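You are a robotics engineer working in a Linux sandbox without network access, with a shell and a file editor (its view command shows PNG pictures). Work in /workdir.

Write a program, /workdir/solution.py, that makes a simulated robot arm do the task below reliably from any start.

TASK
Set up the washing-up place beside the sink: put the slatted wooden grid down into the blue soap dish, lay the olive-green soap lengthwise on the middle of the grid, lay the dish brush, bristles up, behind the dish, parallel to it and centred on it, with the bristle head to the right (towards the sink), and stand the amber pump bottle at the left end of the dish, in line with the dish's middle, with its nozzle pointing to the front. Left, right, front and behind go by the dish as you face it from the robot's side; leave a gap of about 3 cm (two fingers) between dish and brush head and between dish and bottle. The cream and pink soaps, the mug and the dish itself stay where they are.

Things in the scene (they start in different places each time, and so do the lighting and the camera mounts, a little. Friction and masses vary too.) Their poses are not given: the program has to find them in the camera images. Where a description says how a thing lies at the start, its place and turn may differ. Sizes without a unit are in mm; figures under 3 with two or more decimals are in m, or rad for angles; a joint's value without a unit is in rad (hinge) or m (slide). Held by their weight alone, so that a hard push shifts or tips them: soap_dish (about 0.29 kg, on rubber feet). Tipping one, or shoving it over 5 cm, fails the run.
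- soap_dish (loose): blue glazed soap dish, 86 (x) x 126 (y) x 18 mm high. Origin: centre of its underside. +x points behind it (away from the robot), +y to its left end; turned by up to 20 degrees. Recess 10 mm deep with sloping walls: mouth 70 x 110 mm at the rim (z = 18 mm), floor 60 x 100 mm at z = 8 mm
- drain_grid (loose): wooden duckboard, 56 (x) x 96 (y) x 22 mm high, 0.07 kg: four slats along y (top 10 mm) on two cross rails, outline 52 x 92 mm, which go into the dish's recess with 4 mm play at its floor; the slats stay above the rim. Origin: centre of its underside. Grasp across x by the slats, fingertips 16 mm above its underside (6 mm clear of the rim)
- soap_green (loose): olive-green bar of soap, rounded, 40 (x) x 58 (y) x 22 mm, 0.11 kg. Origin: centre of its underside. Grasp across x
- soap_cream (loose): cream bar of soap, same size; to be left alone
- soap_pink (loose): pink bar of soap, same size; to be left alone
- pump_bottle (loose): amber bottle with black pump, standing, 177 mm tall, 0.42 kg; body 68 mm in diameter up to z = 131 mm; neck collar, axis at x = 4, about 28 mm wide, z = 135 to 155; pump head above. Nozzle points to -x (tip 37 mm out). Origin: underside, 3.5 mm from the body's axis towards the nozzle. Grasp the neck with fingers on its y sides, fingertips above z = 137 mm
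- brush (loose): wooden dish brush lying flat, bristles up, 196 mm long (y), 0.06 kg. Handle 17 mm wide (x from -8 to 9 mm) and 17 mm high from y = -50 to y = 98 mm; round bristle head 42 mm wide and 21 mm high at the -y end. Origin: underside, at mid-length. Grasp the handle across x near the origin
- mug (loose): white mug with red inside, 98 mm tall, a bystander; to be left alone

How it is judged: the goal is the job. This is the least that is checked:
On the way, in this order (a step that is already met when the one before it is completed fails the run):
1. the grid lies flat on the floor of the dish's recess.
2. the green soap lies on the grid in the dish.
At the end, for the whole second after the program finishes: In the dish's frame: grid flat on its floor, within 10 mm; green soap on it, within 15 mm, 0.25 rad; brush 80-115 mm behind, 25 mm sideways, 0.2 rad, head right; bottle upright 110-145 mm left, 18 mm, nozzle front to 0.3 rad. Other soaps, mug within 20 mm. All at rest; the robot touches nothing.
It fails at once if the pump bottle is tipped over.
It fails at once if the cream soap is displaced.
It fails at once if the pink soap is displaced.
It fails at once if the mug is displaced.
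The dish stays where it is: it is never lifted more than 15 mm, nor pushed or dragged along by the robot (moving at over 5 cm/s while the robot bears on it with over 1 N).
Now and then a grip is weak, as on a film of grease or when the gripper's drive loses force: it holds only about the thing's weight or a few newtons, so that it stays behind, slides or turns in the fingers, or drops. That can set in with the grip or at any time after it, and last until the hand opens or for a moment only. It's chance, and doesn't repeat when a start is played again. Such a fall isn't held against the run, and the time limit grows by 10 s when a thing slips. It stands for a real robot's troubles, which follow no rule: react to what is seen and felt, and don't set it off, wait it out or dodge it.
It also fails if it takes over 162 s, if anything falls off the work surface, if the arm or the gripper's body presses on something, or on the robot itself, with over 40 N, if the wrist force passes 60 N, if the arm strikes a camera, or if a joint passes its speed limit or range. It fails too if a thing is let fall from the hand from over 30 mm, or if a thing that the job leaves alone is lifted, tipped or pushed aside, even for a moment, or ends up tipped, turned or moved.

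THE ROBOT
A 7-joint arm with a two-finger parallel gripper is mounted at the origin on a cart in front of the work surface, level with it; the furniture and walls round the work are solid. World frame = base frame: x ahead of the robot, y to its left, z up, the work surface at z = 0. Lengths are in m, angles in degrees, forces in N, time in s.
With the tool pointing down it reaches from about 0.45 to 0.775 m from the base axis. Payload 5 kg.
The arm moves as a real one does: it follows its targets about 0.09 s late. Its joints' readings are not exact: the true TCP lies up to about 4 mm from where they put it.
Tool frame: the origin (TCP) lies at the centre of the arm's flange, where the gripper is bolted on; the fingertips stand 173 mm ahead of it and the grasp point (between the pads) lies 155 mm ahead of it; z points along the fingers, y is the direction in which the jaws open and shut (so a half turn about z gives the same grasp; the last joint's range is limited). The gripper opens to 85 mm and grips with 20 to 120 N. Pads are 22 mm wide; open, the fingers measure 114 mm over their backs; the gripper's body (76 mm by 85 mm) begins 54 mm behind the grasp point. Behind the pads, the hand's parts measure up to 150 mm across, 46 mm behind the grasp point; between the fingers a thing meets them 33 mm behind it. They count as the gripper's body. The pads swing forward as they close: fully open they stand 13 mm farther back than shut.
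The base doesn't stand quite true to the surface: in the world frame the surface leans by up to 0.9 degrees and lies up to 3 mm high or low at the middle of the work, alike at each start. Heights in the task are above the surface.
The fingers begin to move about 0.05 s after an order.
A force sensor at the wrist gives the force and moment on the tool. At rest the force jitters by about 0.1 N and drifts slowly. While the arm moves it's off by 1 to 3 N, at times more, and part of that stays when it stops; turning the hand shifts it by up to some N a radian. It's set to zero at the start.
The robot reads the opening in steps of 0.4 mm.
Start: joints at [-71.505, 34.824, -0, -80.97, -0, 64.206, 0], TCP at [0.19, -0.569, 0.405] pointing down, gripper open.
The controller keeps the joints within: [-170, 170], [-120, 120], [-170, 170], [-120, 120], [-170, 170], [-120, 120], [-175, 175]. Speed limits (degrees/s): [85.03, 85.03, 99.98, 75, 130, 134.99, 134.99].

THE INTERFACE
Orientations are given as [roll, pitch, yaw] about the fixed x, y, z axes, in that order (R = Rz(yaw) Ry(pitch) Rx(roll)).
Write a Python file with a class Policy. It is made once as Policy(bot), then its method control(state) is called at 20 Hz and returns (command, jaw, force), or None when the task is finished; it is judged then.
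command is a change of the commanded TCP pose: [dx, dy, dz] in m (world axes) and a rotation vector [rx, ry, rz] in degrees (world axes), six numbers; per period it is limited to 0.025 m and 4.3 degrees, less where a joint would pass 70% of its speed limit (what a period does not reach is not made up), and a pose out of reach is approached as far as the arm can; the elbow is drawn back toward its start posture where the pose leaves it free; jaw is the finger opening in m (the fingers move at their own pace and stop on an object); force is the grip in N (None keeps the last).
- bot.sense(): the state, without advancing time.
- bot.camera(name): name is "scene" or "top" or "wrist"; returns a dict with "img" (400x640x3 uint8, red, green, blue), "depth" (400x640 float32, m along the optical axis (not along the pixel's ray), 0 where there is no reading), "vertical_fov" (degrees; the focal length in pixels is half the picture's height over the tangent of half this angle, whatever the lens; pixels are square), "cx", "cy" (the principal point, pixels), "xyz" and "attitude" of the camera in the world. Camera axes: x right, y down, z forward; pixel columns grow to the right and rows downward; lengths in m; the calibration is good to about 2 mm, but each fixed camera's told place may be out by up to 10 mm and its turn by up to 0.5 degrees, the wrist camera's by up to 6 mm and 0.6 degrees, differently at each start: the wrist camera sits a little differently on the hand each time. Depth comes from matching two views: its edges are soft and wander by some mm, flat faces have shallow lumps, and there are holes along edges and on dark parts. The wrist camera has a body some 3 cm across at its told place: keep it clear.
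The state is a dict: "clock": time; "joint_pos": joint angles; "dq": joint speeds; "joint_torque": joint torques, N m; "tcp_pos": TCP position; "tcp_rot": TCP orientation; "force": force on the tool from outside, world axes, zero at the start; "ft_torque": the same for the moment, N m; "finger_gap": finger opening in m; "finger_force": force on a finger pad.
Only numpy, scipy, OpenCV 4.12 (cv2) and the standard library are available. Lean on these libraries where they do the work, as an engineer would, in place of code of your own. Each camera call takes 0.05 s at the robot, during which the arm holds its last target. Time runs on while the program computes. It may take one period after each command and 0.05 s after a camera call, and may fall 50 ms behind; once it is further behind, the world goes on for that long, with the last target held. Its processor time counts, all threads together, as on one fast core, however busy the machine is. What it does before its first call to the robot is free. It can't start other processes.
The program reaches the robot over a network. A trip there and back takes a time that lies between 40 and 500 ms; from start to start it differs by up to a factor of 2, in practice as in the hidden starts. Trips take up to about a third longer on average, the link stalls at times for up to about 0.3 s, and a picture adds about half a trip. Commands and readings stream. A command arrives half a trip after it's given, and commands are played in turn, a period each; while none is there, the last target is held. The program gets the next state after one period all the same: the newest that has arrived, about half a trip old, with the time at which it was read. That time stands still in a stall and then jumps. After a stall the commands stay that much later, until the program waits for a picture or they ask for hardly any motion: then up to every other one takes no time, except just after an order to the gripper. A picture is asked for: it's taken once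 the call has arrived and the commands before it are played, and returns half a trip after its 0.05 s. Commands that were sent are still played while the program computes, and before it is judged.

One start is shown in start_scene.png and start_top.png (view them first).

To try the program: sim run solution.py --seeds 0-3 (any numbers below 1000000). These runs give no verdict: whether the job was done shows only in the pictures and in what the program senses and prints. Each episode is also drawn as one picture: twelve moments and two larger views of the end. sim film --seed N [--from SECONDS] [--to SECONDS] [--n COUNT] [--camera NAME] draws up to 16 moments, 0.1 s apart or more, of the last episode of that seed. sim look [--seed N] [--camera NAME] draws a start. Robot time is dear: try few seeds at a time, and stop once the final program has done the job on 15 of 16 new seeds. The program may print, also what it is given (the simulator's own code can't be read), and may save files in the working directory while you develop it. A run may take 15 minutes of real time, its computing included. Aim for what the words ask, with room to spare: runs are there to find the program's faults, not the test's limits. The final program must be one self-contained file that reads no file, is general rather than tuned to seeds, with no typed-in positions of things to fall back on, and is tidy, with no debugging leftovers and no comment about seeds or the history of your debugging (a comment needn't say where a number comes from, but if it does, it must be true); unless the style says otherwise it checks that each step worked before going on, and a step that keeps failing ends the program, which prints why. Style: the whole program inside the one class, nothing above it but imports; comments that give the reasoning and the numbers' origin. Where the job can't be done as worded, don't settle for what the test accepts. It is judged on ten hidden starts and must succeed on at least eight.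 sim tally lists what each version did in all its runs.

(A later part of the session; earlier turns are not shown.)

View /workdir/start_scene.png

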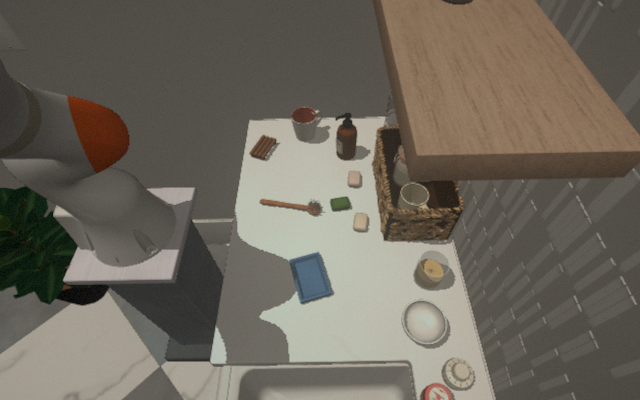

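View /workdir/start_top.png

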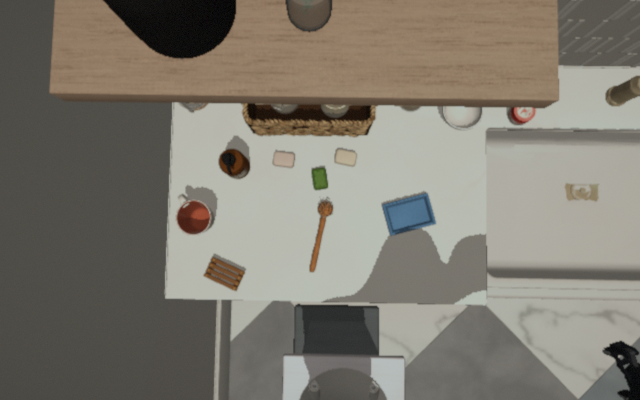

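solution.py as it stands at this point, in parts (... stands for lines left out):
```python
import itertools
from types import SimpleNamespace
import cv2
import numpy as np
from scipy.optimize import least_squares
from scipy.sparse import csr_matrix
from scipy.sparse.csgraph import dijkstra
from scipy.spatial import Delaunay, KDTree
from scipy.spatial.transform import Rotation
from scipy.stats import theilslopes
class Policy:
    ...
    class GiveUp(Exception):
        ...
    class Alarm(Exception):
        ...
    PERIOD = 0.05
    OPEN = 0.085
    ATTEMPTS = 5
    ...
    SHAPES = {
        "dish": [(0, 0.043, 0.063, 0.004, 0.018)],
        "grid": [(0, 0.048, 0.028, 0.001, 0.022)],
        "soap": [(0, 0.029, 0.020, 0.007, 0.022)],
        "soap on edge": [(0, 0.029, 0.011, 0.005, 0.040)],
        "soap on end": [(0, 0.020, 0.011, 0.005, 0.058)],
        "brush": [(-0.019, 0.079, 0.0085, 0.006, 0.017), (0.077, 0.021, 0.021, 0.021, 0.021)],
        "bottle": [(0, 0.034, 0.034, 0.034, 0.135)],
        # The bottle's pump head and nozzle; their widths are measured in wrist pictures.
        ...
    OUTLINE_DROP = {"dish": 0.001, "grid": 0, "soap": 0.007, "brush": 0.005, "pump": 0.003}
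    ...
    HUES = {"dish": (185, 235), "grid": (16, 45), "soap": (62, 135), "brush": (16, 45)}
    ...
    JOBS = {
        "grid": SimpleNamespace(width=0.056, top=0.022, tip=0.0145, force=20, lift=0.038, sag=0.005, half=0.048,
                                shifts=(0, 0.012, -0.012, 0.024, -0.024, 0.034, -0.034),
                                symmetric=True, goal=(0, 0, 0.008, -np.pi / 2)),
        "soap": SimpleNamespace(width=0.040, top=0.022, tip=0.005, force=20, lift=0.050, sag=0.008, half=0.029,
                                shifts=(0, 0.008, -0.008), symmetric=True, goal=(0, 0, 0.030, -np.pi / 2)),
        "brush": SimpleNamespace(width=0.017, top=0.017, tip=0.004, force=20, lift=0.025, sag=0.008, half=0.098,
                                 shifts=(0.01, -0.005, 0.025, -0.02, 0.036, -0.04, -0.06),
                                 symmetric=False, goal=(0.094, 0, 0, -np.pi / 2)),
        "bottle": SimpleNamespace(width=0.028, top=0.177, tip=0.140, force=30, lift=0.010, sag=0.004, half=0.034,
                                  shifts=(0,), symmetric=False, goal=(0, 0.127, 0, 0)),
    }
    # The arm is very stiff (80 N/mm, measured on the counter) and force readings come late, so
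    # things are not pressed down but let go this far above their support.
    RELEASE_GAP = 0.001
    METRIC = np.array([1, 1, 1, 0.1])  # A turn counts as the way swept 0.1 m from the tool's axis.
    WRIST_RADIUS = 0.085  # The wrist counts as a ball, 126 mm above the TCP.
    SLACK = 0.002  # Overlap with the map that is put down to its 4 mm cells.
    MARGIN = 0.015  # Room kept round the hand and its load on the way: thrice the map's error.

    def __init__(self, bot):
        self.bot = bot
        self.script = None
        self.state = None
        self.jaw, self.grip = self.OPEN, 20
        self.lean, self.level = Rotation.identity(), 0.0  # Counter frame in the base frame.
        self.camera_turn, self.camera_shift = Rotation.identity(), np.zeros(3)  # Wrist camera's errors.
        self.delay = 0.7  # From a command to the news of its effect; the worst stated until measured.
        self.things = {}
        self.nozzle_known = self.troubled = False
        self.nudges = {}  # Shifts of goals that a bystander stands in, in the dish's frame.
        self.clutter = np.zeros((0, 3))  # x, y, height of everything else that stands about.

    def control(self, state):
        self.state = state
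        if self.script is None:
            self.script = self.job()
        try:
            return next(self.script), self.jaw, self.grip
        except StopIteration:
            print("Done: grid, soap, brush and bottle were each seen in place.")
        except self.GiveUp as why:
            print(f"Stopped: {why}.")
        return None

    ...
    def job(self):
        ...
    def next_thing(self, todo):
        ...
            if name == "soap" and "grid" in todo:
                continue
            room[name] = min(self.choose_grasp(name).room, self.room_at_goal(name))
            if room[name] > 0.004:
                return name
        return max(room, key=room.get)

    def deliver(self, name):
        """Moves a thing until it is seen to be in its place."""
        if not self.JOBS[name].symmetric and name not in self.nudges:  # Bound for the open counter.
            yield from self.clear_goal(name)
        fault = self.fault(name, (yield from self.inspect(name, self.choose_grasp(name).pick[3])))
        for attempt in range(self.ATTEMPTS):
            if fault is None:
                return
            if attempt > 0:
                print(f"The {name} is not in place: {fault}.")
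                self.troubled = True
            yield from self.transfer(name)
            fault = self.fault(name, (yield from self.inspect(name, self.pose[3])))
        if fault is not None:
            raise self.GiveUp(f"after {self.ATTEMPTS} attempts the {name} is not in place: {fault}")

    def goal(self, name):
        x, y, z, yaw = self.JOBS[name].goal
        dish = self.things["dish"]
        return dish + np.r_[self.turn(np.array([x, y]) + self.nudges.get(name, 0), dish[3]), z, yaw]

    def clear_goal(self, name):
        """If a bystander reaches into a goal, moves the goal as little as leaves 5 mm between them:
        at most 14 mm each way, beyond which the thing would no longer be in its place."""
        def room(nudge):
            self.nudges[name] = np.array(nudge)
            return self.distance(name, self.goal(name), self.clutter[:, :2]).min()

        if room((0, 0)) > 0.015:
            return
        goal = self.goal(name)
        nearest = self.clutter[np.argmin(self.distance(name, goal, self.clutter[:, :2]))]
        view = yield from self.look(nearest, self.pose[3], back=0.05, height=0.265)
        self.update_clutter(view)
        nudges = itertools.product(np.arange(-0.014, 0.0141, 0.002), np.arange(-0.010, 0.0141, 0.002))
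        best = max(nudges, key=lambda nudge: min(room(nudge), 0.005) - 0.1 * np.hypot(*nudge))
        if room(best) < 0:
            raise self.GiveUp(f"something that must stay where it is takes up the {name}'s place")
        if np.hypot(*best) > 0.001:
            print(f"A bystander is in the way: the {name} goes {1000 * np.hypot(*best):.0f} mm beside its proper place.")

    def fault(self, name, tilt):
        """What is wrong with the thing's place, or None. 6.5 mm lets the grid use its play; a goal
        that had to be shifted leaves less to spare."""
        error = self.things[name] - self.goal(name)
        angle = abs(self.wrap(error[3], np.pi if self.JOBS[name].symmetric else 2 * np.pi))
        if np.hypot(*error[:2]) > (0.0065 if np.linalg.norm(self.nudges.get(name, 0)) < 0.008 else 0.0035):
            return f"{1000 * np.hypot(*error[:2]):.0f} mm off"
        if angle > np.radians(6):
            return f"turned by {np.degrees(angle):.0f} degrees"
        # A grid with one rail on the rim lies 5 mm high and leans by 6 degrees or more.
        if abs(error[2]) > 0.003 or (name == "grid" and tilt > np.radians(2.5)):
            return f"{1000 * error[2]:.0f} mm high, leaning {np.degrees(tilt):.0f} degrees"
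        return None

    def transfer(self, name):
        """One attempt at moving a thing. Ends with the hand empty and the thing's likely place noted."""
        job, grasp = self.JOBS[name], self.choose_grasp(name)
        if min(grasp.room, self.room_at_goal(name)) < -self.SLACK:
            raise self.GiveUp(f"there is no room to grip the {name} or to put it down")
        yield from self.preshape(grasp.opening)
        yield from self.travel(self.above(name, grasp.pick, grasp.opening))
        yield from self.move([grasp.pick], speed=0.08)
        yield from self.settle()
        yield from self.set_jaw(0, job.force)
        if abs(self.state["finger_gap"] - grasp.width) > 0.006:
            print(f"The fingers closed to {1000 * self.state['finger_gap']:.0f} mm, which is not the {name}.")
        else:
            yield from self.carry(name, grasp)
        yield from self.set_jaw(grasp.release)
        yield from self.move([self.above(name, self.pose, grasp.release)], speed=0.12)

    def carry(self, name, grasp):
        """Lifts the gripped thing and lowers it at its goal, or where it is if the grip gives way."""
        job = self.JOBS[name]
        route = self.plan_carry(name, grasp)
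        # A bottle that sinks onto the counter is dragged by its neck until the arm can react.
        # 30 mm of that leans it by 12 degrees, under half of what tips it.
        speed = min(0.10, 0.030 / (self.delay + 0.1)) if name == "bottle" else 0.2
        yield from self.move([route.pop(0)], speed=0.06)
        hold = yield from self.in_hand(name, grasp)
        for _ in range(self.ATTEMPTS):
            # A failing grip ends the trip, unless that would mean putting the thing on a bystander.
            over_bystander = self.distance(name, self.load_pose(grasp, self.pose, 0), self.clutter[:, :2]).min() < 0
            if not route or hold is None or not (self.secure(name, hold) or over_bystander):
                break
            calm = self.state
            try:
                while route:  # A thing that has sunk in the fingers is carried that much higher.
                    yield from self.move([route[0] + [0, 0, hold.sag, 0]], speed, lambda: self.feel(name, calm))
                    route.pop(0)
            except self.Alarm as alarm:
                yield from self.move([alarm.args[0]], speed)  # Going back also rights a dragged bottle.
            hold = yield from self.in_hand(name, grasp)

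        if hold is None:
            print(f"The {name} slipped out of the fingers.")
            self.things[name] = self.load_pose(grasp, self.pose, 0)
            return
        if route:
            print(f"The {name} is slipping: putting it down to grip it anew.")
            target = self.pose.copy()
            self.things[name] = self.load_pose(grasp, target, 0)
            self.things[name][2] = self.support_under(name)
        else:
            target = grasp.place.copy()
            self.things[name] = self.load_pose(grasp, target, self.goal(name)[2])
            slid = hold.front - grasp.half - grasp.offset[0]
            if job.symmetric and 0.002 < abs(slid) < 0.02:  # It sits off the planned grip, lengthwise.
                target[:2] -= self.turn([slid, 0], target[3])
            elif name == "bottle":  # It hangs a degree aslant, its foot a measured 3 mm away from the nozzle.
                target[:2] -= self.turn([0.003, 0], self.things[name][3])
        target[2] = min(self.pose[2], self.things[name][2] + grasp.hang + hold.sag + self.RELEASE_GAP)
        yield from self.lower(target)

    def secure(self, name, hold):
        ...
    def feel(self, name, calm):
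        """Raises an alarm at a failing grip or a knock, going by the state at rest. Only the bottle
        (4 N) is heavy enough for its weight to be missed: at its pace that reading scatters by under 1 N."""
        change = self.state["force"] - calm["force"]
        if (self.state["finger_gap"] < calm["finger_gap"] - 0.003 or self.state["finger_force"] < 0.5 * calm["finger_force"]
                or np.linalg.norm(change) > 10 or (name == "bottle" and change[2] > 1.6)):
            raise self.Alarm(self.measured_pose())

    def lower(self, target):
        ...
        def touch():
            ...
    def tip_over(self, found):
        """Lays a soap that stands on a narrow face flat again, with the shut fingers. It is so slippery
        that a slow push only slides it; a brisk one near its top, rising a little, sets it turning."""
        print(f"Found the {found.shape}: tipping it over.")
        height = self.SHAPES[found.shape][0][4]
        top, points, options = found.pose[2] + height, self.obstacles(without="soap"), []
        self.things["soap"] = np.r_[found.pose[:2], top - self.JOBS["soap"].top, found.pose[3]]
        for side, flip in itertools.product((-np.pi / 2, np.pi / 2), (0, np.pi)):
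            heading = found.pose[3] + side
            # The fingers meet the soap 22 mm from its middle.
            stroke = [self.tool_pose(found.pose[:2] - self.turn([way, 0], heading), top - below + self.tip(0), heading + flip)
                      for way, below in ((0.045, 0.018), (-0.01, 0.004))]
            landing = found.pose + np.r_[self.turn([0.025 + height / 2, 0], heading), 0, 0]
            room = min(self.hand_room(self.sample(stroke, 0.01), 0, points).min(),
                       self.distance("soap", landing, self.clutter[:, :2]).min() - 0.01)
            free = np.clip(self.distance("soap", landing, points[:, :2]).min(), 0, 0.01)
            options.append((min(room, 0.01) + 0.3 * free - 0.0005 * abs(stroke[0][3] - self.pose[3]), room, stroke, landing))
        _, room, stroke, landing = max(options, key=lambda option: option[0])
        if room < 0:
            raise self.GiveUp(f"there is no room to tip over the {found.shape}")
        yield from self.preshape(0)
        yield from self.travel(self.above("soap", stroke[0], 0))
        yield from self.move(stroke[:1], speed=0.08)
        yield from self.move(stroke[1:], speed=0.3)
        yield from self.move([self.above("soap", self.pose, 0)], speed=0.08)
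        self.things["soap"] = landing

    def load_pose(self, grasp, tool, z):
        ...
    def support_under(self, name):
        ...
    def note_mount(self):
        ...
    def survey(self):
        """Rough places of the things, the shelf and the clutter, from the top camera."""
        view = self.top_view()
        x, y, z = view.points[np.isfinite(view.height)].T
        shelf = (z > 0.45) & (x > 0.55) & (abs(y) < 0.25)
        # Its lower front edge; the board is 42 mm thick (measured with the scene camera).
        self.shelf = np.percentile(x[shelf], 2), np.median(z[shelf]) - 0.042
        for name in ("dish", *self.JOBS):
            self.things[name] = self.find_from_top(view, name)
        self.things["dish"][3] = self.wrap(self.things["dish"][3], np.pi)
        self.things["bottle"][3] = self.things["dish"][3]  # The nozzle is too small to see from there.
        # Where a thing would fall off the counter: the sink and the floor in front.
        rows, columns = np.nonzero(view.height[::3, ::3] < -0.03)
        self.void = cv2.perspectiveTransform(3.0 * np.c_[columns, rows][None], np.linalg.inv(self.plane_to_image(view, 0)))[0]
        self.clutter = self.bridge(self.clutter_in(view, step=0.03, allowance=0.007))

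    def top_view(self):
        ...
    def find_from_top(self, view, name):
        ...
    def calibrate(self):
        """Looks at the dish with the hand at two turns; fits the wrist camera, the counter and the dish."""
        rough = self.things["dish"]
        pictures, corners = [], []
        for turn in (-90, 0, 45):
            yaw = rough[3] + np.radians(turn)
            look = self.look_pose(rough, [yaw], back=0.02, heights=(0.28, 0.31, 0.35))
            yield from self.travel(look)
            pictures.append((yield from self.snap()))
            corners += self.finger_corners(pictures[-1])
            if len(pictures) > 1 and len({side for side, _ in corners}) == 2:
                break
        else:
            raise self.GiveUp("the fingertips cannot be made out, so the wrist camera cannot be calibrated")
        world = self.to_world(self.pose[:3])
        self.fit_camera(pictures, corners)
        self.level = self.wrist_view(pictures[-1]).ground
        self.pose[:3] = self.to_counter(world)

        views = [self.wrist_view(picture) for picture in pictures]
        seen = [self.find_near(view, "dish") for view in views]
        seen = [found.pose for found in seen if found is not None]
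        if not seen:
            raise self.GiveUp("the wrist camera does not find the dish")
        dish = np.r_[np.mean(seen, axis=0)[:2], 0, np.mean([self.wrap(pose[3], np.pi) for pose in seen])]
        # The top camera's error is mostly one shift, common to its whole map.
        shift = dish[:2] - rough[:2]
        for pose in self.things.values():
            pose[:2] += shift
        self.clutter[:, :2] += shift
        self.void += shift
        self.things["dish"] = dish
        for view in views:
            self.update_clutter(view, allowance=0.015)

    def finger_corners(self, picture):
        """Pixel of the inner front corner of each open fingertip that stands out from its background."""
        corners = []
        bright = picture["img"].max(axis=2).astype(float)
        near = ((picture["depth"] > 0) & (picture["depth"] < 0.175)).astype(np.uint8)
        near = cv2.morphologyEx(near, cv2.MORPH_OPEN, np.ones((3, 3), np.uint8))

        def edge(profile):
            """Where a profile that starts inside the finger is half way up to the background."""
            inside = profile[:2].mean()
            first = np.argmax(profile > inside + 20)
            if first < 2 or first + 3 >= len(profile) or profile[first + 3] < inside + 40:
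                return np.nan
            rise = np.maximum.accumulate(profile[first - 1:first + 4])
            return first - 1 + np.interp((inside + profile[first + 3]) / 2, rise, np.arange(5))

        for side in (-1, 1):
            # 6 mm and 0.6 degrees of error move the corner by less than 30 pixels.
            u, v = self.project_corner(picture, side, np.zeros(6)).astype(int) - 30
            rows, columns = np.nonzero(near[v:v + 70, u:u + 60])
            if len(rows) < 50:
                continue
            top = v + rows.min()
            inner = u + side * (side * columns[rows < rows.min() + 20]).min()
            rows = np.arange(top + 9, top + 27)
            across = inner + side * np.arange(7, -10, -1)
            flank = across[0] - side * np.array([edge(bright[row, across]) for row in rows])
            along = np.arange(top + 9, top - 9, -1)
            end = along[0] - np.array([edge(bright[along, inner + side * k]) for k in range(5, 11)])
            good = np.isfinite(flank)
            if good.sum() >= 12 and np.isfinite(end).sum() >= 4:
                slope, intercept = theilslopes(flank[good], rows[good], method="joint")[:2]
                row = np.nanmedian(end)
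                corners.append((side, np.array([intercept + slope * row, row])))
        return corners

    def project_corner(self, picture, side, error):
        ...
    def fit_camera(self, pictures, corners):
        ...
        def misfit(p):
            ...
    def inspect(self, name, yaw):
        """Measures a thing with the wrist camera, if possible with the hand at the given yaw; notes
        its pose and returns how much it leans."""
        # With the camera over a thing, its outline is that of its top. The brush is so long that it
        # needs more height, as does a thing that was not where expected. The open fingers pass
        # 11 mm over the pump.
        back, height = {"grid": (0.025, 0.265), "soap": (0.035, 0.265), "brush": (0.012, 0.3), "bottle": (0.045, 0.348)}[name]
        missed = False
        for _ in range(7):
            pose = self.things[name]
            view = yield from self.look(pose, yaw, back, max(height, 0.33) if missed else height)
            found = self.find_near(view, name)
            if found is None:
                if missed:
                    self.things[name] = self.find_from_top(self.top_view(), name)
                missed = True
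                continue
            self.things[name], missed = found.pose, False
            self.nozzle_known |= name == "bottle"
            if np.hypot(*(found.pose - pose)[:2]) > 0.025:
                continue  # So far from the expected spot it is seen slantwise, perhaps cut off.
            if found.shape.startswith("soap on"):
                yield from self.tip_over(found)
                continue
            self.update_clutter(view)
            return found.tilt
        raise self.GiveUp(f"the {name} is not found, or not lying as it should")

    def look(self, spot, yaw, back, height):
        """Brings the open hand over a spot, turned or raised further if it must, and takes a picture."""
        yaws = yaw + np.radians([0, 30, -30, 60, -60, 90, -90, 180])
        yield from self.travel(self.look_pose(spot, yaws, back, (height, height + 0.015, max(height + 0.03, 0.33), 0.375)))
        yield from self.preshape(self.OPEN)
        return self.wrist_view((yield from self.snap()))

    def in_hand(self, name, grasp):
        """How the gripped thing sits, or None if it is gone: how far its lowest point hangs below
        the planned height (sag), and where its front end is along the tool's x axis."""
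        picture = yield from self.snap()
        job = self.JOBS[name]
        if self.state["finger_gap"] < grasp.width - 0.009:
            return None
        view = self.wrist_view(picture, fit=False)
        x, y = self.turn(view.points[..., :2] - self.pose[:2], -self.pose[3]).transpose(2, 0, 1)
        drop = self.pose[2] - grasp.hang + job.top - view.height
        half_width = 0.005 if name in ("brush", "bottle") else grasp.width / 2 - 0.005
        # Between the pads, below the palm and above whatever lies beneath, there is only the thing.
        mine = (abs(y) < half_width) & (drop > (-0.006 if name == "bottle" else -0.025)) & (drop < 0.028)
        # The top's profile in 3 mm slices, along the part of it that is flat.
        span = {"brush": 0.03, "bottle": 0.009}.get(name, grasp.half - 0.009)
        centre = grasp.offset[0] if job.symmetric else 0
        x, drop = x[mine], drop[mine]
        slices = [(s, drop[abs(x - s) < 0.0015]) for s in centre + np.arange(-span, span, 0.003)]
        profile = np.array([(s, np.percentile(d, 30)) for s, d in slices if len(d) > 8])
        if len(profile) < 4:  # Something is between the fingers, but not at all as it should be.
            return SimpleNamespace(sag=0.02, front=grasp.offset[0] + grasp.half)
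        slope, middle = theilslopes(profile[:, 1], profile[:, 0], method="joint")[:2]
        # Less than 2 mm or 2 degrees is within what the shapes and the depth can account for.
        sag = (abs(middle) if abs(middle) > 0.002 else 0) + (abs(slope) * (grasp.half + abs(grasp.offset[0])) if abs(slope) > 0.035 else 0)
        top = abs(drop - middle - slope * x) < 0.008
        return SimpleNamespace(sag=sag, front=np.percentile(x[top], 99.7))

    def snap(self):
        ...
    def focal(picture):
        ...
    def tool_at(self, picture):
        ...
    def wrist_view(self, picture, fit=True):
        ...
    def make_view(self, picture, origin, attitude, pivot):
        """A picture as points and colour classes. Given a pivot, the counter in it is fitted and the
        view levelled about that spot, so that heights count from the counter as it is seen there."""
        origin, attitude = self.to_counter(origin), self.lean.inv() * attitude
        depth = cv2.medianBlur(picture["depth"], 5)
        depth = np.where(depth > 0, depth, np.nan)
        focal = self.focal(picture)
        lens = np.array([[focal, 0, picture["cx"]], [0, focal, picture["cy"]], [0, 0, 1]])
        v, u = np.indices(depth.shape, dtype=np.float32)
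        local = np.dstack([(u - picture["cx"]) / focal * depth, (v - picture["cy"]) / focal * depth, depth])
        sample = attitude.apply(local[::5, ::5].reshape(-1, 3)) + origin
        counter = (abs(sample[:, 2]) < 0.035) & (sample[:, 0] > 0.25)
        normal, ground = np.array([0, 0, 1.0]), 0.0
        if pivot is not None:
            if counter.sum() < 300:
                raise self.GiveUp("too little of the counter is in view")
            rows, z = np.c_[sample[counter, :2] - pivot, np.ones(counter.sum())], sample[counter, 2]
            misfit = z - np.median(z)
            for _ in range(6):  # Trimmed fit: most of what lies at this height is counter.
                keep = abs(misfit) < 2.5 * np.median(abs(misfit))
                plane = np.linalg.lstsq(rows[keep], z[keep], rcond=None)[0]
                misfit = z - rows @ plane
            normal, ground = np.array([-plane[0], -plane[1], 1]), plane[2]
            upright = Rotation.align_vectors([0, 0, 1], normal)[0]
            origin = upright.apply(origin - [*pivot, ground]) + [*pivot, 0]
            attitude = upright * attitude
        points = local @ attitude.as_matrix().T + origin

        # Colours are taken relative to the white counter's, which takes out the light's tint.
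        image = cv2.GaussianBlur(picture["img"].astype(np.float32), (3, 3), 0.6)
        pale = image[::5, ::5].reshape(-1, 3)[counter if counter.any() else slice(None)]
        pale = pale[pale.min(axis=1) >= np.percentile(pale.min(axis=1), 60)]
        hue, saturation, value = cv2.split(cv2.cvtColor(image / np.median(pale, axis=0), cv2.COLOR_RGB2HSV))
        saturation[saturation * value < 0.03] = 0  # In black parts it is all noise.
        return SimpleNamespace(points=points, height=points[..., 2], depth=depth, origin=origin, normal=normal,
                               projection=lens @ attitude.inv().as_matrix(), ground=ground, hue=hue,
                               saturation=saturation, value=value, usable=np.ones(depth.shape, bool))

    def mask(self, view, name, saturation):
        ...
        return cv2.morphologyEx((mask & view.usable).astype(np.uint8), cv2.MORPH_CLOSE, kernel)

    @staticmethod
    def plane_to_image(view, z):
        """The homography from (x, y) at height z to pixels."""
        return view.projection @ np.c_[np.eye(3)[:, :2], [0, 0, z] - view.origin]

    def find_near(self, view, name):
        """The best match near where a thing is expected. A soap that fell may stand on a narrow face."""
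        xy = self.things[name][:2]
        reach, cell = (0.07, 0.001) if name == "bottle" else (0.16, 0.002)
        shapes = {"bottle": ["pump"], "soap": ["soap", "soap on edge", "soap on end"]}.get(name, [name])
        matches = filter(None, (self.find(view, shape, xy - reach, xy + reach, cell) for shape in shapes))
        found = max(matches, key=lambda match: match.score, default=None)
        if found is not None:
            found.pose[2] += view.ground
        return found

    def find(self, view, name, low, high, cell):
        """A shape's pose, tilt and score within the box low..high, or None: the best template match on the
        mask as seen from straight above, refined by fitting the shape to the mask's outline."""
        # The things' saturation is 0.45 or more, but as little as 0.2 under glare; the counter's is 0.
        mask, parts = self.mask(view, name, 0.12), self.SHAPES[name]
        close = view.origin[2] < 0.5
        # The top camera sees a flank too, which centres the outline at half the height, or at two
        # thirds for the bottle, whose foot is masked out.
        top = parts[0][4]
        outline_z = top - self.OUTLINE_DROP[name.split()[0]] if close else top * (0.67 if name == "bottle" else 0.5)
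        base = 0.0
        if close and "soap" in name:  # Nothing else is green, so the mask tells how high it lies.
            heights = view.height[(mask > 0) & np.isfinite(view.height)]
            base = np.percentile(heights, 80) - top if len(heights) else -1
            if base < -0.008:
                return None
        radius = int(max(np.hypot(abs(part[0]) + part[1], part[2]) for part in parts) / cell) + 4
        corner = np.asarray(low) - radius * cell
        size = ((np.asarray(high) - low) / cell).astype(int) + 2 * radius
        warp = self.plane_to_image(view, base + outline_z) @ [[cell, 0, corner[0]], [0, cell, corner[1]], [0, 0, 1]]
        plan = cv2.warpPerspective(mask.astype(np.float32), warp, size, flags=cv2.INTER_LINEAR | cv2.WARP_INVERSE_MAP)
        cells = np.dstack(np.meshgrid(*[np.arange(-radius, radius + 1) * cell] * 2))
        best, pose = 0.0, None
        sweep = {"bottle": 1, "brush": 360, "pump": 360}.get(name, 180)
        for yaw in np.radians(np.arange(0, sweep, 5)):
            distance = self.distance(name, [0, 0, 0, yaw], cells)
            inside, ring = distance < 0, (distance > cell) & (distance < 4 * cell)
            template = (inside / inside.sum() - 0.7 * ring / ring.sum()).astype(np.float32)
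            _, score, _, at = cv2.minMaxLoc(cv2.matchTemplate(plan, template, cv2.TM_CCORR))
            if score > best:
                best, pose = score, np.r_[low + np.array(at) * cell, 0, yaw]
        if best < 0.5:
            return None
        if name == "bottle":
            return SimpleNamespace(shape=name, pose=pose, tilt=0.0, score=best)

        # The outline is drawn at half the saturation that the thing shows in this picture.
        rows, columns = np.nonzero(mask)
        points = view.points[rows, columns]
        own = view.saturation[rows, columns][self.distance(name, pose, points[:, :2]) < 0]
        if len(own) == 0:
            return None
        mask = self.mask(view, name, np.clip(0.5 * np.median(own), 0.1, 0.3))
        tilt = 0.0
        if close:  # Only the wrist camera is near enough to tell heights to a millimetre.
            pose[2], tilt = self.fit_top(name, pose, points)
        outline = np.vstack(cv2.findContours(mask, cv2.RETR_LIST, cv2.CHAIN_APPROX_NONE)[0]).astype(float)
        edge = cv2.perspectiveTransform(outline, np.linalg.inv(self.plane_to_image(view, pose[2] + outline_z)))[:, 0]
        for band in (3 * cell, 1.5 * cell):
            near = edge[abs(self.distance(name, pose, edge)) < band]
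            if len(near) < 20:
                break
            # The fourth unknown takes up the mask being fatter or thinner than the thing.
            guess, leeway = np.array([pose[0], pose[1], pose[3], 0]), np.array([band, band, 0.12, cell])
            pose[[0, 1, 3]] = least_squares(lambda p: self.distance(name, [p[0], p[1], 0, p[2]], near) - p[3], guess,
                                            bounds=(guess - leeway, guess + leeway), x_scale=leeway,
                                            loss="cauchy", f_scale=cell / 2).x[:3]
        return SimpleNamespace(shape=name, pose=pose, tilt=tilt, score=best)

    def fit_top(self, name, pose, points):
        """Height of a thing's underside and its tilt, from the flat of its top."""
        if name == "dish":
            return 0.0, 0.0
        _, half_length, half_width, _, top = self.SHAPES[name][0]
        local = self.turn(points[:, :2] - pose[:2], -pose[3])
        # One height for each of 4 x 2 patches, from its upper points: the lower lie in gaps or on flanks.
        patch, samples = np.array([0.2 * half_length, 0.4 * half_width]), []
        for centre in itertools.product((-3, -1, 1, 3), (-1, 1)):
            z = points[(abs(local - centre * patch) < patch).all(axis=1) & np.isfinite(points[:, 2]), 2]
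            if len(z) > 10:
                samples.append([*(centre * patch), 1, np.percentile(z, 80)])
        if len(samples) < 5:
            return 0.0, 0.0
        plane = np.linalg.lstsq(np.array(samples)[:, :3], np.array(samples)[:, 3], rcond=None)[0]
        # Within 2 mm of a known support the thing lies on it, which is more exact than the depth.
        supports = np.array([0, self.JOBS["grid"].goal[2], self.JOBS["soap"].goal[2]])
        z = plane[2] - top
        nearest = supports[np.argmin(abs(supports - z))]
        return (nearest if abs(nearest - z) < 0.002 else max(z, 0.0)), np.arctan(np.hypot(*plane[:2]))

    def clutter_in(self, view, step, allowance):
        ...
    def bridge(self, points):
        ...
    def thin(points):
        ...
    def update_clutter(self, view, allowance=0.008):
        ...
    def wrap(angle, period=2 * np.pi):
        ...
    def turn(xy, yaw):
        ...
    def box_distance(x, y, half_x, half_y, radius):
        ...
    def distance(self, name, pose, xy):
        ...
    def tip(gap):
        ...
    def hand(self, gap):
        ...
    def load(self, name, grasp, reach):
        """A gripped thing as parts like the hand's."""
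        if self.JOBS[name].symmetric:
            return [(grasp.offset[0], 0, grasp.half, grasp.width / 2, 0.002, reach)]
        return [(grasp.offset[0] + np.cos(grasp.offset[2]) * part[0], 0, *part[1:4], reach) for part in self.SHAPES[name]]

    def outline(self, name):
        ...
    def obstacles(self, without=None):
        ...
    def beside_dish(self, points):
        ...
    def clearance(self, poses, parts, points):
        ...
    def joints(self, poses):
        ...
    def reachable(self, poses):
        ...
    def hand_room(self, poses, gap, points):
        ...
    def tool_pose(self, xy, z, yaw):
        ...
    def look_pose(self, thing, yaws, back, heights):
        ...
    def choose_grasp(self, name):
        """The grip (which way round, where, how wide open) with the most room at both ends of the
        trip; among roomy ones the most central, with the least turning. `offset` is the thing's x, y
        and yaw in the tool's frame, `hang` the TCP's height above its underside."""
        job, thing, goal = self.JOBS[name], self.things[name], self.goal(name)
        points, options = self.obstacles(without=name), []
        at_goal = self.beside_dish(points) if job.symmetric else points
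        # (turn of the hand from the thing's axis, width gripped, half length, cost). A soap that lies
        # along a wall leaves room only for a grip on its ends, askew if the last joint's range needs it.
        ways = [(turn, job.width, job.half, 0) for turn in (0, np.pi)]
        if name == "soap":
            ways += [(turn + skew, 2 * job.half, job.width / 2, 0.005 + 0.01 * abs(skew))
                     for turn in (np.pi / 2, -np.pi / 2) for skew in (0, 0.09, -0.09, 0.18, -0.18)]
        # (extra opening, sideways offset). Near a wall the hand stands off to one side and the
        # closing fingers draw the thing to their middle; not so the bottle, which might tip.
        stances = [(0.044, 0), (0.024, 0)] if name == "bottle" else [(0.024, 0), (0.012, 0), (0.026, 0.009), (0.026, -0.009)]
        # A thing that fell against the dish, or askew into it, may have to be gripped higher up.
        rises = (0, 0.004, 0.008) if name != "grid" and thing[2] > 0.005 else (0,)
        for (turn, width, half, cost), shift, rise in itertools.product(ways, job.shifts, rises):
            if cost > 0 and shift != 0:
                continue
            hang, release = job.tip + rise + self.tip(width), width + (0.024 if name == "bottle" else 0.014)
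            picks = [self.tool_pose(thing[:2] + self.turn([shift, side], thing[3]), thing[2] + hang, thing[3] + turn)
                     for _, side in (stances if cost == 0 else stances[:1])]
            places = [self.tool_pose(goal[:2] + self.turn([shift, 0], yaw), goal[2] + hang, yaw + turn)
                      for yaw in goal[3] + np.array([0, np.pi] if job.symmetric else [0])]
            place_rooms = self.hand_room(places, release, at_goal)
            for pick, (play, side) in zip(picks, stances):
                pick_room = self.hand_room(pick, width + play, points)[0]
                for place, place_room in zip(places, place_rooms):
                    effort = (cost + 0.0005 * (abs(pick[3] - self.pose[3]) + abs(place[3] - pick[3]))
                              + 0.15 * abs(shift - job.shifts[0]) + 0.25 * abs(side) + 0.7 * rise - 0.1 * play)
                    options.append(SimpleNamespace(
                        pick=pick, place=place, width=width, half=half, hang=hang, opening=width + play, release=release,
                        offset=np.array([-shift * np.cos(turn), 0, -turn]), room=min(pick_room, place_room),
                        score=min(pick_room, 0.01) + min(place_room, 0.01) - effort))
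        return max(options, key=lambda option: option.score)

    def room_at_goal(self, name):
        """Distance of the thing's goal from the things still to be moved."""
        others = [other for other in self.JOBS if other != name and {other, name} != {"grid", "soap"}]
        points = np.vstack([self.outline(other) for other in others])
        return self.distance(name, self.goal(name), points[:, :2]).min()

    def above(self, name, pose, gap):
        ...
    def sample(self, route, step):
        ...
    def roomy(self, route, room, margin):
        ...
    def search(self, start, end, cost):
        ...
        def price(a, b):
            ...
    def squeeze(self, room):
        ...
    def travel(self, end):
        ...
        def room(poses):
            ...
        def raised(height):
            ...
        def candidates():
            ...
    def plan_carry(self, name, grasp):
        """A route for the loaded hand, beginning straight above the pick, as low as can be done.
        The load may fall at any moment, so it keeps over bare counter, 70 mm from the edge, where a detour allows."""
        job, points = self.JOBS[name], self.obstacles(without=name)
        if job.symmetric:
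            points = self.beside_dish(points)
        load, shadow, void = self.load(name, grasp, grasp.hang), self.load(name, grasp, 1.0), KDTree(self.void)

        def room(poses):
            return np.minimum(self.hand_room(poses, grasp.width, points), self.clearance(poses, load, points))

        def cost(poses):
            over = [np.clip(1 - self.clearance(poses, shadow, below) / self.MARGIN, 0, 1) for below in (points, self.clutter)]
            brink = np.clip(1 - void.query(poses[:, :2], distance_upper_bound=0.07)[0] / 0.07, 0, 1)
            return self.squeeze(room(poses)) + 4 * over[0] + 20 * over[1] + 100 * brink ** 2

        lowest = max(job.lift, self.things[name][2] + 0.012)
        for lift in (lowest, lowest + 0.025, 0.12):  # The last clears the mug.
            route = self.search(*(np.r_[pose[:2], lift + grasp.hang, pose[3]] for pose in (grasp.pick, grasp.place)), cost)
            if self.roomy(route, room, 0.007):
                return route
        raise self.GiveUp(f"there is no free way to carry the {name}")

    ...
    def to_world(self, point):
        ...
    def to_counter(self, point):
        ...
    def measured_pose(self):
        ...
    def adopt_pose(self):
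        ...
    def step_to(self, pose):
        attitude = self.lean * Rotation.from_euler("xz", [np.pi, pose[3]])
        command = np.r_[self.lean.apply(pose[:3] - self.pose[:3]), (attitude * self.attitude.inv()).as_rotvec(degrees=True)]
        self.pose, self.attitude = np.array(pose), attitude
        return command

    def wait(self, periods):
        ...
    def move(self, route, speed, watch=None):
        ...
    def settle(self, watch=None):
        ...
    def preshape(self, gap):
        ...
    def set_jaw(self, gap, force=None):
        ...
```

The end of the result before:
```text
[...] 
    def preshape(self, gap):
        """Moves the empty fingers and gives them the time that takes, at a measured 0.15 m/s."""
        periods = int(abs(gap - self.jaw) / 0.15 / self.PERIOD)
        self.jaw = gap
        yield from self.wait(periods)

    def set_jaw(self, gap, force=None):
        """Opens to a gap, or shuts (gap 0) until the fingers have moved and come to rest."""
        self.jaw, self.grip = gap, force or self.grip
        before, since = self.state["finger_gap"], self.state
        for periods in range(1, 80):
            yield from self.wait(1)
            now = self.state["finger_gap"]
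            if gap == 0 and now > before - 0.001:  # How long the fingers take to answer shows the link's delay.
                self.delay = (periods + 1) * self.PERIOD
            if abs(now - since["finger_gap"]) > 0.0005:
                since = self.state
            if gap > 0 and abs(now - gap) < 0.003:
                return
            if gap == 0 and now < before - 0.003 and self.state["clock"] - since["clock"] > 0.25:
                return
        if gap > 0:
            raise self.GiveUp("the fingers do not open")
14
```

```bash
cd /workdir; python3 - <<'E'
s=open('solution.py').read()
def rep(a,b,n=1):
    global s
    assert s.count(a)==n,(a,s.count(a))
    s=s.replace(a,b)
def between(a,b,new):
    global s
    i=s.index(a);j=s.index(b,i);s=s[:i]+new+s[j:]
rep('''    # The arm is very stiff''','''    # How far a goal may give way to a bystander, (x, y, yaw) from..to, with the thing still in its
    # place: each stays 3 mm or more, or 0.08 rad, inside the task's limits.
    GIVE = {"brush": ((-0.010, 0.014), (-0.018, 0.018), (-0.12, 0.12)),
            "bottle": ((-0.014, 0.014), (-0.010, 0.014), (0, 0))}
    # The arm is very stiff''')
between("    def __init__","    def control",'''    def __init__(self, bot):
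        self.bot = bot
        self.script = self.state = None
        self.pose = self.attitude = None  # As last commanded; the attitude in the base frame.
        self.jaw, self.grip = self.OPEN, 20
        self.delay = 0.7  # From a command to the news of its effect; a slow link's until measured.
        self.lean, self.level = Rotation.identity(), 0.0  # Counter frame in the base frame.
        self.mount_place = self.mount_turn = None  # Wrist camera in the tool's frame, as told.
        self.camera_shift, self.camera_turn = np.zeros(3), Rotation.identity()  # Its errors.
        self.things = {}  # Poses of the dish and the things to be moved.
        self.clutter = self.void = self.shelf = None  # The rest of the scene: see survey().
        self.nudges = {}  # Shifts of goals that a bystander reaches into, in the dish's frame.
        self.nozzle_known = self.troubled = False

''')
between("    def deliver(","    def transfer(",'''    def deliver(self, name):
        """Moves a thing until it is seen to be in its place."""
        if name in self.GIVE and name not in self.nudges:
            yield from self.clear_goal(name)
        fault = self.fault(name, (yield from self.inspect(name, self.choose_grasp(name).pick[3])))
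        for attempt in range(self.ATTEMPTS):
            if fault is None:
                break
            if attempt > 0:
                print(f"The {name} is not in place: {fault}.")
                self.troubled = True
            yield from self.transfer(name)
            fault = self.fault(name, (yield from self.inspect(name, self.pose[3])))
        if fault is not None:
            raise self.GiveUp(f"after {self.ATTEMPTS} attempts the {name} is not in place: {fault}")
        offset, angle, _ = self.error(name)
        print(f"The {name} is in place, to {1000 * offset:.1f} mm and {np.degrees(angle):.1f} degrees.")

    def goal(self, name):
        dish = self.things["dish"]
        x, y, z, yaw = self.JOBS[name].goal
        dx, dy, dyaw = self.nudges.get(name, (0, 0, 0))
        return dish + np.r_[self.turn([x + dx, y + dy], dish[3]), z, yaw + dyaw]

    def clear_goal(self, name):
        """If a bystander reaches into a goal, shifts the goal as little as leaves 5 mm between them."""
        def room(nudge):
            self.nudges[name] = nudge
            return self.distance(name, self.goal(name), self.clutter[:, :2]).min()

        def size(nudge):
            return np.linalg.norm(np.array(nudge) * [1, 1, 0.1])

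        if room((0, 0, 0)) > 0.015:
            return
        nearest = self.clutter[np.argmin(self.distance(name, self.goal(name), self.clutter[:, :2]))]
        self.update_clutter((yield from self.look(nearest, self.pose[3], back=0.05, height=0.265)))
        nudges = itertools.product(*(np.arange(low, high + step / 2, step)
                                     for (low, high), step in zip(self.GIVE[name], (0.002, 0.002, 0.06))))
        best = max(nudges, key=lambda nudge: min(room(nudge), 0.005) - 0.1 * size(nudge))
        if room(best) < 0:
            raise self.GiveUp(f"something that must stay where it is takes up the {name}'s place")
        if size(best) > 0.001:
            print(f"A bystander is in the way: the {name} goes {1000 * np.hypot(*best[:2]):.0f} mm and "
                  f"{np.degrees(abs(best[2])):.0f} degrees off its proper place.")

    def error(self, name):
        """How far a thing is from its goal: sideways, in turn and in height."""
        error = self.things[name] - self.goal(name)
        period = np.pi if self.JOBS[name].symmetric else 2 * np.pi
        return np.hypot(*error[:2]), abs(self.wrap(error[3], period)), error[2]

    def fault(self, name, tilt):
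        """What is wrong with the thing's place, or None. 6.5 mm lets the grid use its play; a goal
        that had to be shifted far leaves less to spare."""
        offset, angle, height = self.error(name)
        shifted = np.hypot(*self.nudges.get(name, (0, 0))[:2]) > 0.008
        if offset > (0.003 if shifted else 0.0065):
            return f"{1000 * offset:.0f} mm off"
        if angle > np.radians(4 if name == "brush" else 6):
            return f"turned by {np.degrees(angle):.0f} degrees"
        # A grid with one rail on the rim lies 5 mm high and leans by 6 degrees or more.
        if abs(height) > 0.003 or (name == "grid" and tilt > np.radians(2.5)):
            return f"{1000 * height:.0f} mm high, leaning {np.degrees(tilt):.0f} degrees"
        return None

''')
rep("leans it by 12 degrees, under half of what tips it.","leans it by 12 degrees, about half of what should tip it.")
rep('''        if (self.state["finger_gap"] < calm["finger_gap"] - 0.003 or self.state["finger_force"] < 0.5 * calm["finger_force"]
                or np''','''        if (self.state["finger_gap"] < calm["finger_gap"] - 0.003
                or self.state["finger_force"] < 0.5 * calm["finger_force"]
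                or np''')
rep('''            stroke = [self.tool_pose(found.pose[:2] - self.turn([way, 0], heading), top - below + self.tip(0), heading + flip)
''','''            stroke = [self.tool_pose(found.pose[:2] - self.turn([way, 0], heading),
                                     top - below + self.tip(0), heading + flip)
''')
rep('''            options.append((min(room, 0.01) + 0.3 * free - 0.0005 * abs(stroke[0][3] - self.pose[3]), room, stroke, landing))
''','''            score = min(room, 0.01) + 0.3 * free - 0.0005 * abs(stroke[0][3] - self.pose[3])
            options.append((score, room, stroke, landing))
''')
rep('''"""Rough places of the things, the shelf and the clutter, from the top camera."""''','''"""From the top camera: rough places of the things, the shelf, the counter's edges and the
        clutter, which is (x, y, height) of everything else that stands about."""''')
rep('''        self.void = cv2.perspectiveTransform(3.0 * np.c_[columns, rows][None], np.linalg.inv(self.plane_to_image(view, 0)))[0]
''','''        self.void = self.onto_plane(view, 3.0 * np.c_[columns, rows], 0)
''')
rep('''            if len(pictures) > 1 and len({side for side, _ in corners}) == 2:
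                break
        else:
''','''            if len(corners) >= 4:  # Both fingertips twice; a dark background can hide one.
                break
        if len({side for side, _ in corners}) < 2:
''')
rep('''less than 30 pixels.
            u, v = self.project_corner(picture, side, np.zeros(6)).astype(int) - 30
            rows, columns = np.nonzero(near[v:v + 70, u:u + 60])''','''less than 30 pixels.
            u, v = self.project_corner(picture, side, np.zeros(6)).astype(int) - 35
            rows, columns = np.nonzero(near[v:v + 85, u:u + 70])''')
rep('''        back, height = {"grid": (0.025, 0.265), "soap": (0.035, 0.265), "brush": (0.012, 0.3), "bottle": (0.045, 0.348)}[name]
''','''        back, height = {"grid": (0.025, 0.265), "soap": (0.035, 0.265),
                        "brush": (0.012, 0.3), "bottle": (0.045, 0.348)}[name]
''')
rep('''        yield from self.travel(self.look_pose(spot, yaws, back, (height, height + 0.015, max(height + 0.03, 0.33), 0.375)))
''','''        heights = (height, height + 0.015, max(height + 0.03, 0.33), 0.375)
        yield from self.travel(self.look_pose(spot, yaws, back, heights))
''')
rep('''        sag = (abs(middle) if abs(middle) > 0.002 else 0) + (abs(slope) * (grasp.half + abs(grasp.offset[0])) if abs(slope) > 0.035 else 0)
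''','''        sag = abs(middle) if abs(middle) > 0.002 else 0
        if abs(slope) > 0.035:
            sag += abs(slope) * (grasp.half + abs(grasp.offset[0]))
''')
rep("A picture as points and colour classes.","A picture as points and colours.")
rep("    def find_near(",'''    def onto_plane(self, view, pixels, z):
        return cv2.perspectiveTransform(pixels[None].astype(float), np.linalg.inv(self.plane_to_image(view, z)))[0]

    def find_near(''')
between("    def find(self","    def fit_top",'''    def find(self, view, name, low, high, cell):
        """A shape's pose, tilt and match score within the box low..high, or None."""
        # The things' saturation is about 0.5, but as little as 0.2 under glare; the counter's is 0.
        mask, top = self.mask(view, name, 0.12), self.SHAPES[name][0][4]
        rows, columns = np.nonzero(mask)
        points, close = view.points[rows, columns], view.origin[2] < 0.5
        if np.isfinite(points[:, 2]).sum() < 20:
            return None
        # The top camera sees a flank too, which centres the outline at half the height, or at two
        # thirds for the bottle, whose foot is masked out.
        outline_z = top - self.OUTLINE_DROP[name.split()[0]] if close else top * (0.67 if name == "bottle" else 0.5)
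        # Nothing else is green, so the soap's mask tells how high it lies, and rules out taller shapes.
        base = np.nanpercentile(points[:, 2], 80) - top if close and "soap" in name else 0.0
        if base < -0.008:
            return None
        score, pose = self.match(name, mask, self.plane_to_image(view, base + outline_z), low, high, cell)
        if score < 0.5:  # A thing in plain view scores 0.7 to 1.
            return None
        found = SimpleNamespace(shape=name, pose=pose, tilt=0.0, score=score)
        own = view.saturation[rows, columns][self.distance(name, pose, points[:, :2]) < 0]
        if name == "bottle" or len(own) == 0:
            return found
        if close:  # Only the wrist camera is near enough to tell heights to a millimetre.
            pose[2], found.tilt = self.fit_top(name, pose, points)
        # The outline is drawn at half the saturation that the thing shows in this picture.
        mask = self.mask(view, name, np.clip(0.5 * np.median(own), 0.1, 0.3))
        outline = np.vstack(cv2.findContours(mask, cv2.RETR_LIST, cv2.CHAIN_APPROX_NONE)[0])[:, 0]
        self.fit_outline(name, pose, self.onto_plane(view, outline, pose[2] + outline_z), cell)
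        return found

    def match(self, name, mask, homography, low, high, cell):
        """(score, pose) of the shape's best fit to a mask, seen from straight above, in steps of a cell
        and 5 degrees. The score is the share of the shape that is filled, less that of a ring round it."""
        radius = int(max(np.hypot(abs(part[0]) + part[1], part[2]) for part in self.SHAPES[name]) / cell) + 4
        corner = np.asarray(low) - radius * cell
        size = ((np.asarray(high) - low) / cell).astype(int) + 2 * radius
        warp = homography @ [[cell, 0, corner[0]], [0, cell, corner[1]], [0, 0, 1]]
        plan = cv2.warpPerspective(mask.astype(np.float32), warp, size, flags=cv2.INTER_LINEAR | cv2.WARP_INVERSE_MAP)
        cells = np.dstack(np.meshgrid(*[np.arange(-radius, radius + 1) * cell] * 2))
        fits = []
        for yaw in np.radians(np.arange(0, {"bottle": 1, "brush": 360, "pump": 360}.get(name, 180), 5)):
            distance = self.distance(name, [0, 0, 0, yaw], cells)
            inside, ring = distance < 0, (distance > cell) & (distance < 4 * cell)
            template = (inside / inside.sum() - 0.7 * ring / ring.sum()).astype(np.float32)
            _, score, _, at = cv2.minMaxLoc(cv2.matchTemplate(plan, template, cv2.TM_CCORR))
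            fits.append((score, np.r_[low + np.array(at) * cell, 0, yaw]))
        return max(fits, key=lambda fit: fit[0])

    def fit_outline(self, name, pose, edge, cell):
        """Refines a pose, in place, so that the shape's outline runs through the edge points near it."""
        for band in (3 * cell, 1.5 * cell):
            near = edge[abs(self.distance(name, pose, edge)) < band]
            if len(near) < 20:
                return
            # The fourth unknown takes up the mask being fatter or thinner than the thing.
            guess, leeway = np.array([pose[0], pose[1], pose[3], 0]), np.array([band, band, 0.12, cell])
            pose[[0, 1, 3]] = least_squares(lambda p: self.distance(name, [p[0], p[1], 0, p[2]], near) - p[3], guess,
                                            bounds=(guess - leeway, guess + leeway), x_scale=leeway,
                                            loss="cauchy", f_scale=cell / 2).x[:3]

''')
rep('''        stances = [(0.044, 0), (0.024, 0)] if name == "bottle" else [(0.024, 0), (0.012, 0), (0.026, 0.009), (0.026, -0.009)]
''','''        stances = ([(0.044, 0), (0.024, 0)] if name == "bottle"
                   else [(0.024, 0), (0.012, 0), (0.026, 0.009), (0.026, -0.009)])
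''')
rep('''                        pick=pick, place=place, width=width, half=half, hang=hang, opening=width + play, release=release,
                        offset=np.array([-shift * np.cos(turn), 0, -turn]), room=min(pick_room, place_room),
                        score=min''','''                        pick=pick, place=place, width=width, half=half, hang=hang, opening=width + play,
                        release=release, offset=np.array([-shift * np.cos(turn), 0, -turn]),
                        room=min(pick_room, place_room), score=min''')
rep("                    effort = (cost +","                    # In metres of room that each departure from the plain grip has to win.\n                    effort = (cost +")
rep('''            over = [np.clip(1 - self.clearance(poses, shadow, below) / self.MARGIN, 0, 1) for below in (points, self.clutter)]
''','''            over_any, over_bystander = (np.clip(1 - self.clearance(poses, shadow, below) / self.MARGIN, 0, 1)
                                        for below in (points, self.clutter))
''')
rep("4 * over[0] + 20 * over[1]","4 * over_any + 20 * over_bystander")
rep('''            route = self.search(*(np.r_[pose[:2], lift + grasp.hang, pose[3]] for pose in (grasp.pick, grasp.place)), cost)
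''','''            start, end = (np.r_[pose[:2], lift + grasp.hang, pose[3]] for pose in (grasp.pick, grasp.place))
            route = self.search(start, end, cost)
''')
rep('''        command = np.r_[self.lean.apply(pose[:3] - self.pose[:3]), (attitude * self.attitude.inv()).as_rotvec(degrees=True)]
''','''        command = np.r_[self.lean.apply(pose[:3] - self.pose[:3]),
                        (attitude * self.attitude.inv()).as_rotvec(degrees=True)]
''')
rep('''        return [(grasp.offset[0] + np.cos(grasp.offset[2]) * part[0], 0, *part[1:4], reach) for part in self.SHAPES[name]]
''','''        facing = np.cos(grasp.offset[2])
        return [(grasp.offset[0] + facing * part[0], 0, *part[1:4], reach) for part in self.SHAPES[name]]
''')
rep("Distance of the thing's goal from the things still to be moved.","Distance of the thing's goal from the other things to be moved.")
open('solution.py','w').write(s)
E
awk 'length>120' solution.py; export OMP_NUM_THREADS=1; seq 0 29 | xargs -P4 -n4 python3 mock.py | grep -v 'in place,' | sort -n | awk '/bystander/||!/ok$/{print} /ok$/{n++} END{print n,"ok"}'; sim run solution.py --seeds 200-203
```

```text
A bystander is in the way: the bottle goes 16 mm and 0 degrees off its proper place.
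A bystander is in the way: the bottle goes 17 mm and 0 degrees off its proper place.
A bystander is in the way: the brush goes 6 mm and 0 degrees off its proper place.
A bystander is in the way: the brush goes 6 mm and 0 degrees off its proper place.
30 ok
seed 200: ran (58.25 s, 1.14 s of it while the program computed)
  peaks (forces smoothed over 0.04 s; joint_speed as a share of its limit): {'wrist_N': 8.77, 'joint_speed': 0.49}
  printed:
    The grid is in place, to 0.3 mm and 0.1 degrees.
    The soap is in place, to 0.3 mm and 0.1 degrees.
    The brush is in place, to 0.2 mm and 0.0 degrees.
    A bystander is in the way: the bottle goes 4 mm and 0 degrees off its proper place.
    The bottle is in place, to 2.1 mm and 0.4 degrees.
    Done: grid, soap, brush and bottle were each seen in place.
seed 201: ran (64.72 s, 2.48 s of it while the program computed)
  peaks (forces smoothed over 0.04 s; joint_speed as a share of its limit): {'wrist_N': 6.44, 'joint_speed': 0.53}
  printed:
    The grid is in place, to 0.2 mm and 0.0 degrees.
    The soap is in place, to 0.6 mm and 0.1 degrees.
    The brush is in place, to 0.2 mm and 0.2 degrees.
    The bottle is in place, to 0.7 mm and 1.8 degrees.
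    Done: grid, soap, brush and bottle were each seen in place.
seed 202: ran (80.55 s, 2.18 s of it while the program computed)
  peaks (forces smoothed over 0.04 s; joint_speed as a share of its limit): {'wrist_N': 22.59, 'joint_speed': 0.52}
  printed:
    The bottle is in place, to 1.0 mm and 1.2 degrees.
    The grid is in place, to 0.2 mm and 0.2 degrees.
    The soap is in place, to 0.4 mm and 0.1 degrees.
    The brush is slipping: putting it down to grip it anew.
    The brush is not in place: 318 mm off.
    The brush is in place, to 0.5 mm and 0.1 degrees.
    The soap is in place, to 0.2 mm and 0.1 degrees.
    The brush is in place, to 0.5 mm and 0.1 degrees.
    The bottle is in place, to 3.5 mm and 0.4 degrees.
    Done: grid, soap, brush and bottle were each seen in place.
seed 203: ran (60.37 s, 1.5 s of it while the program computed)
  peaks (forces smoothed over 0.04 s; joint_speed as a share of its limit): {'wrist_N': 7.98, 'joint_speed': 0.54}
  printed:
    The grid is in place, to 0.6 mm and 0.0 degrees.
    The soap is in place, to 0.2 mm and 0.2 degrees.
    The brush is in place, to 0.6 mm and 1.8 degrees.
    The bottle is in place, to 0.9 mm and 0.7 degrees.
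    Done: grid, soap, brush and bottle were each seen in place.
seed 200 drawn, picture: /workdir/pics/film_52_200.png
seed 201 drawn, picture: /workdir/pics/film_52_201.png
seed 202 drawn, picture: /workdir/pics/film_52_202.png
seed 203 drawn, picture: /workdir/pics/film_52_203.png
4 run
```

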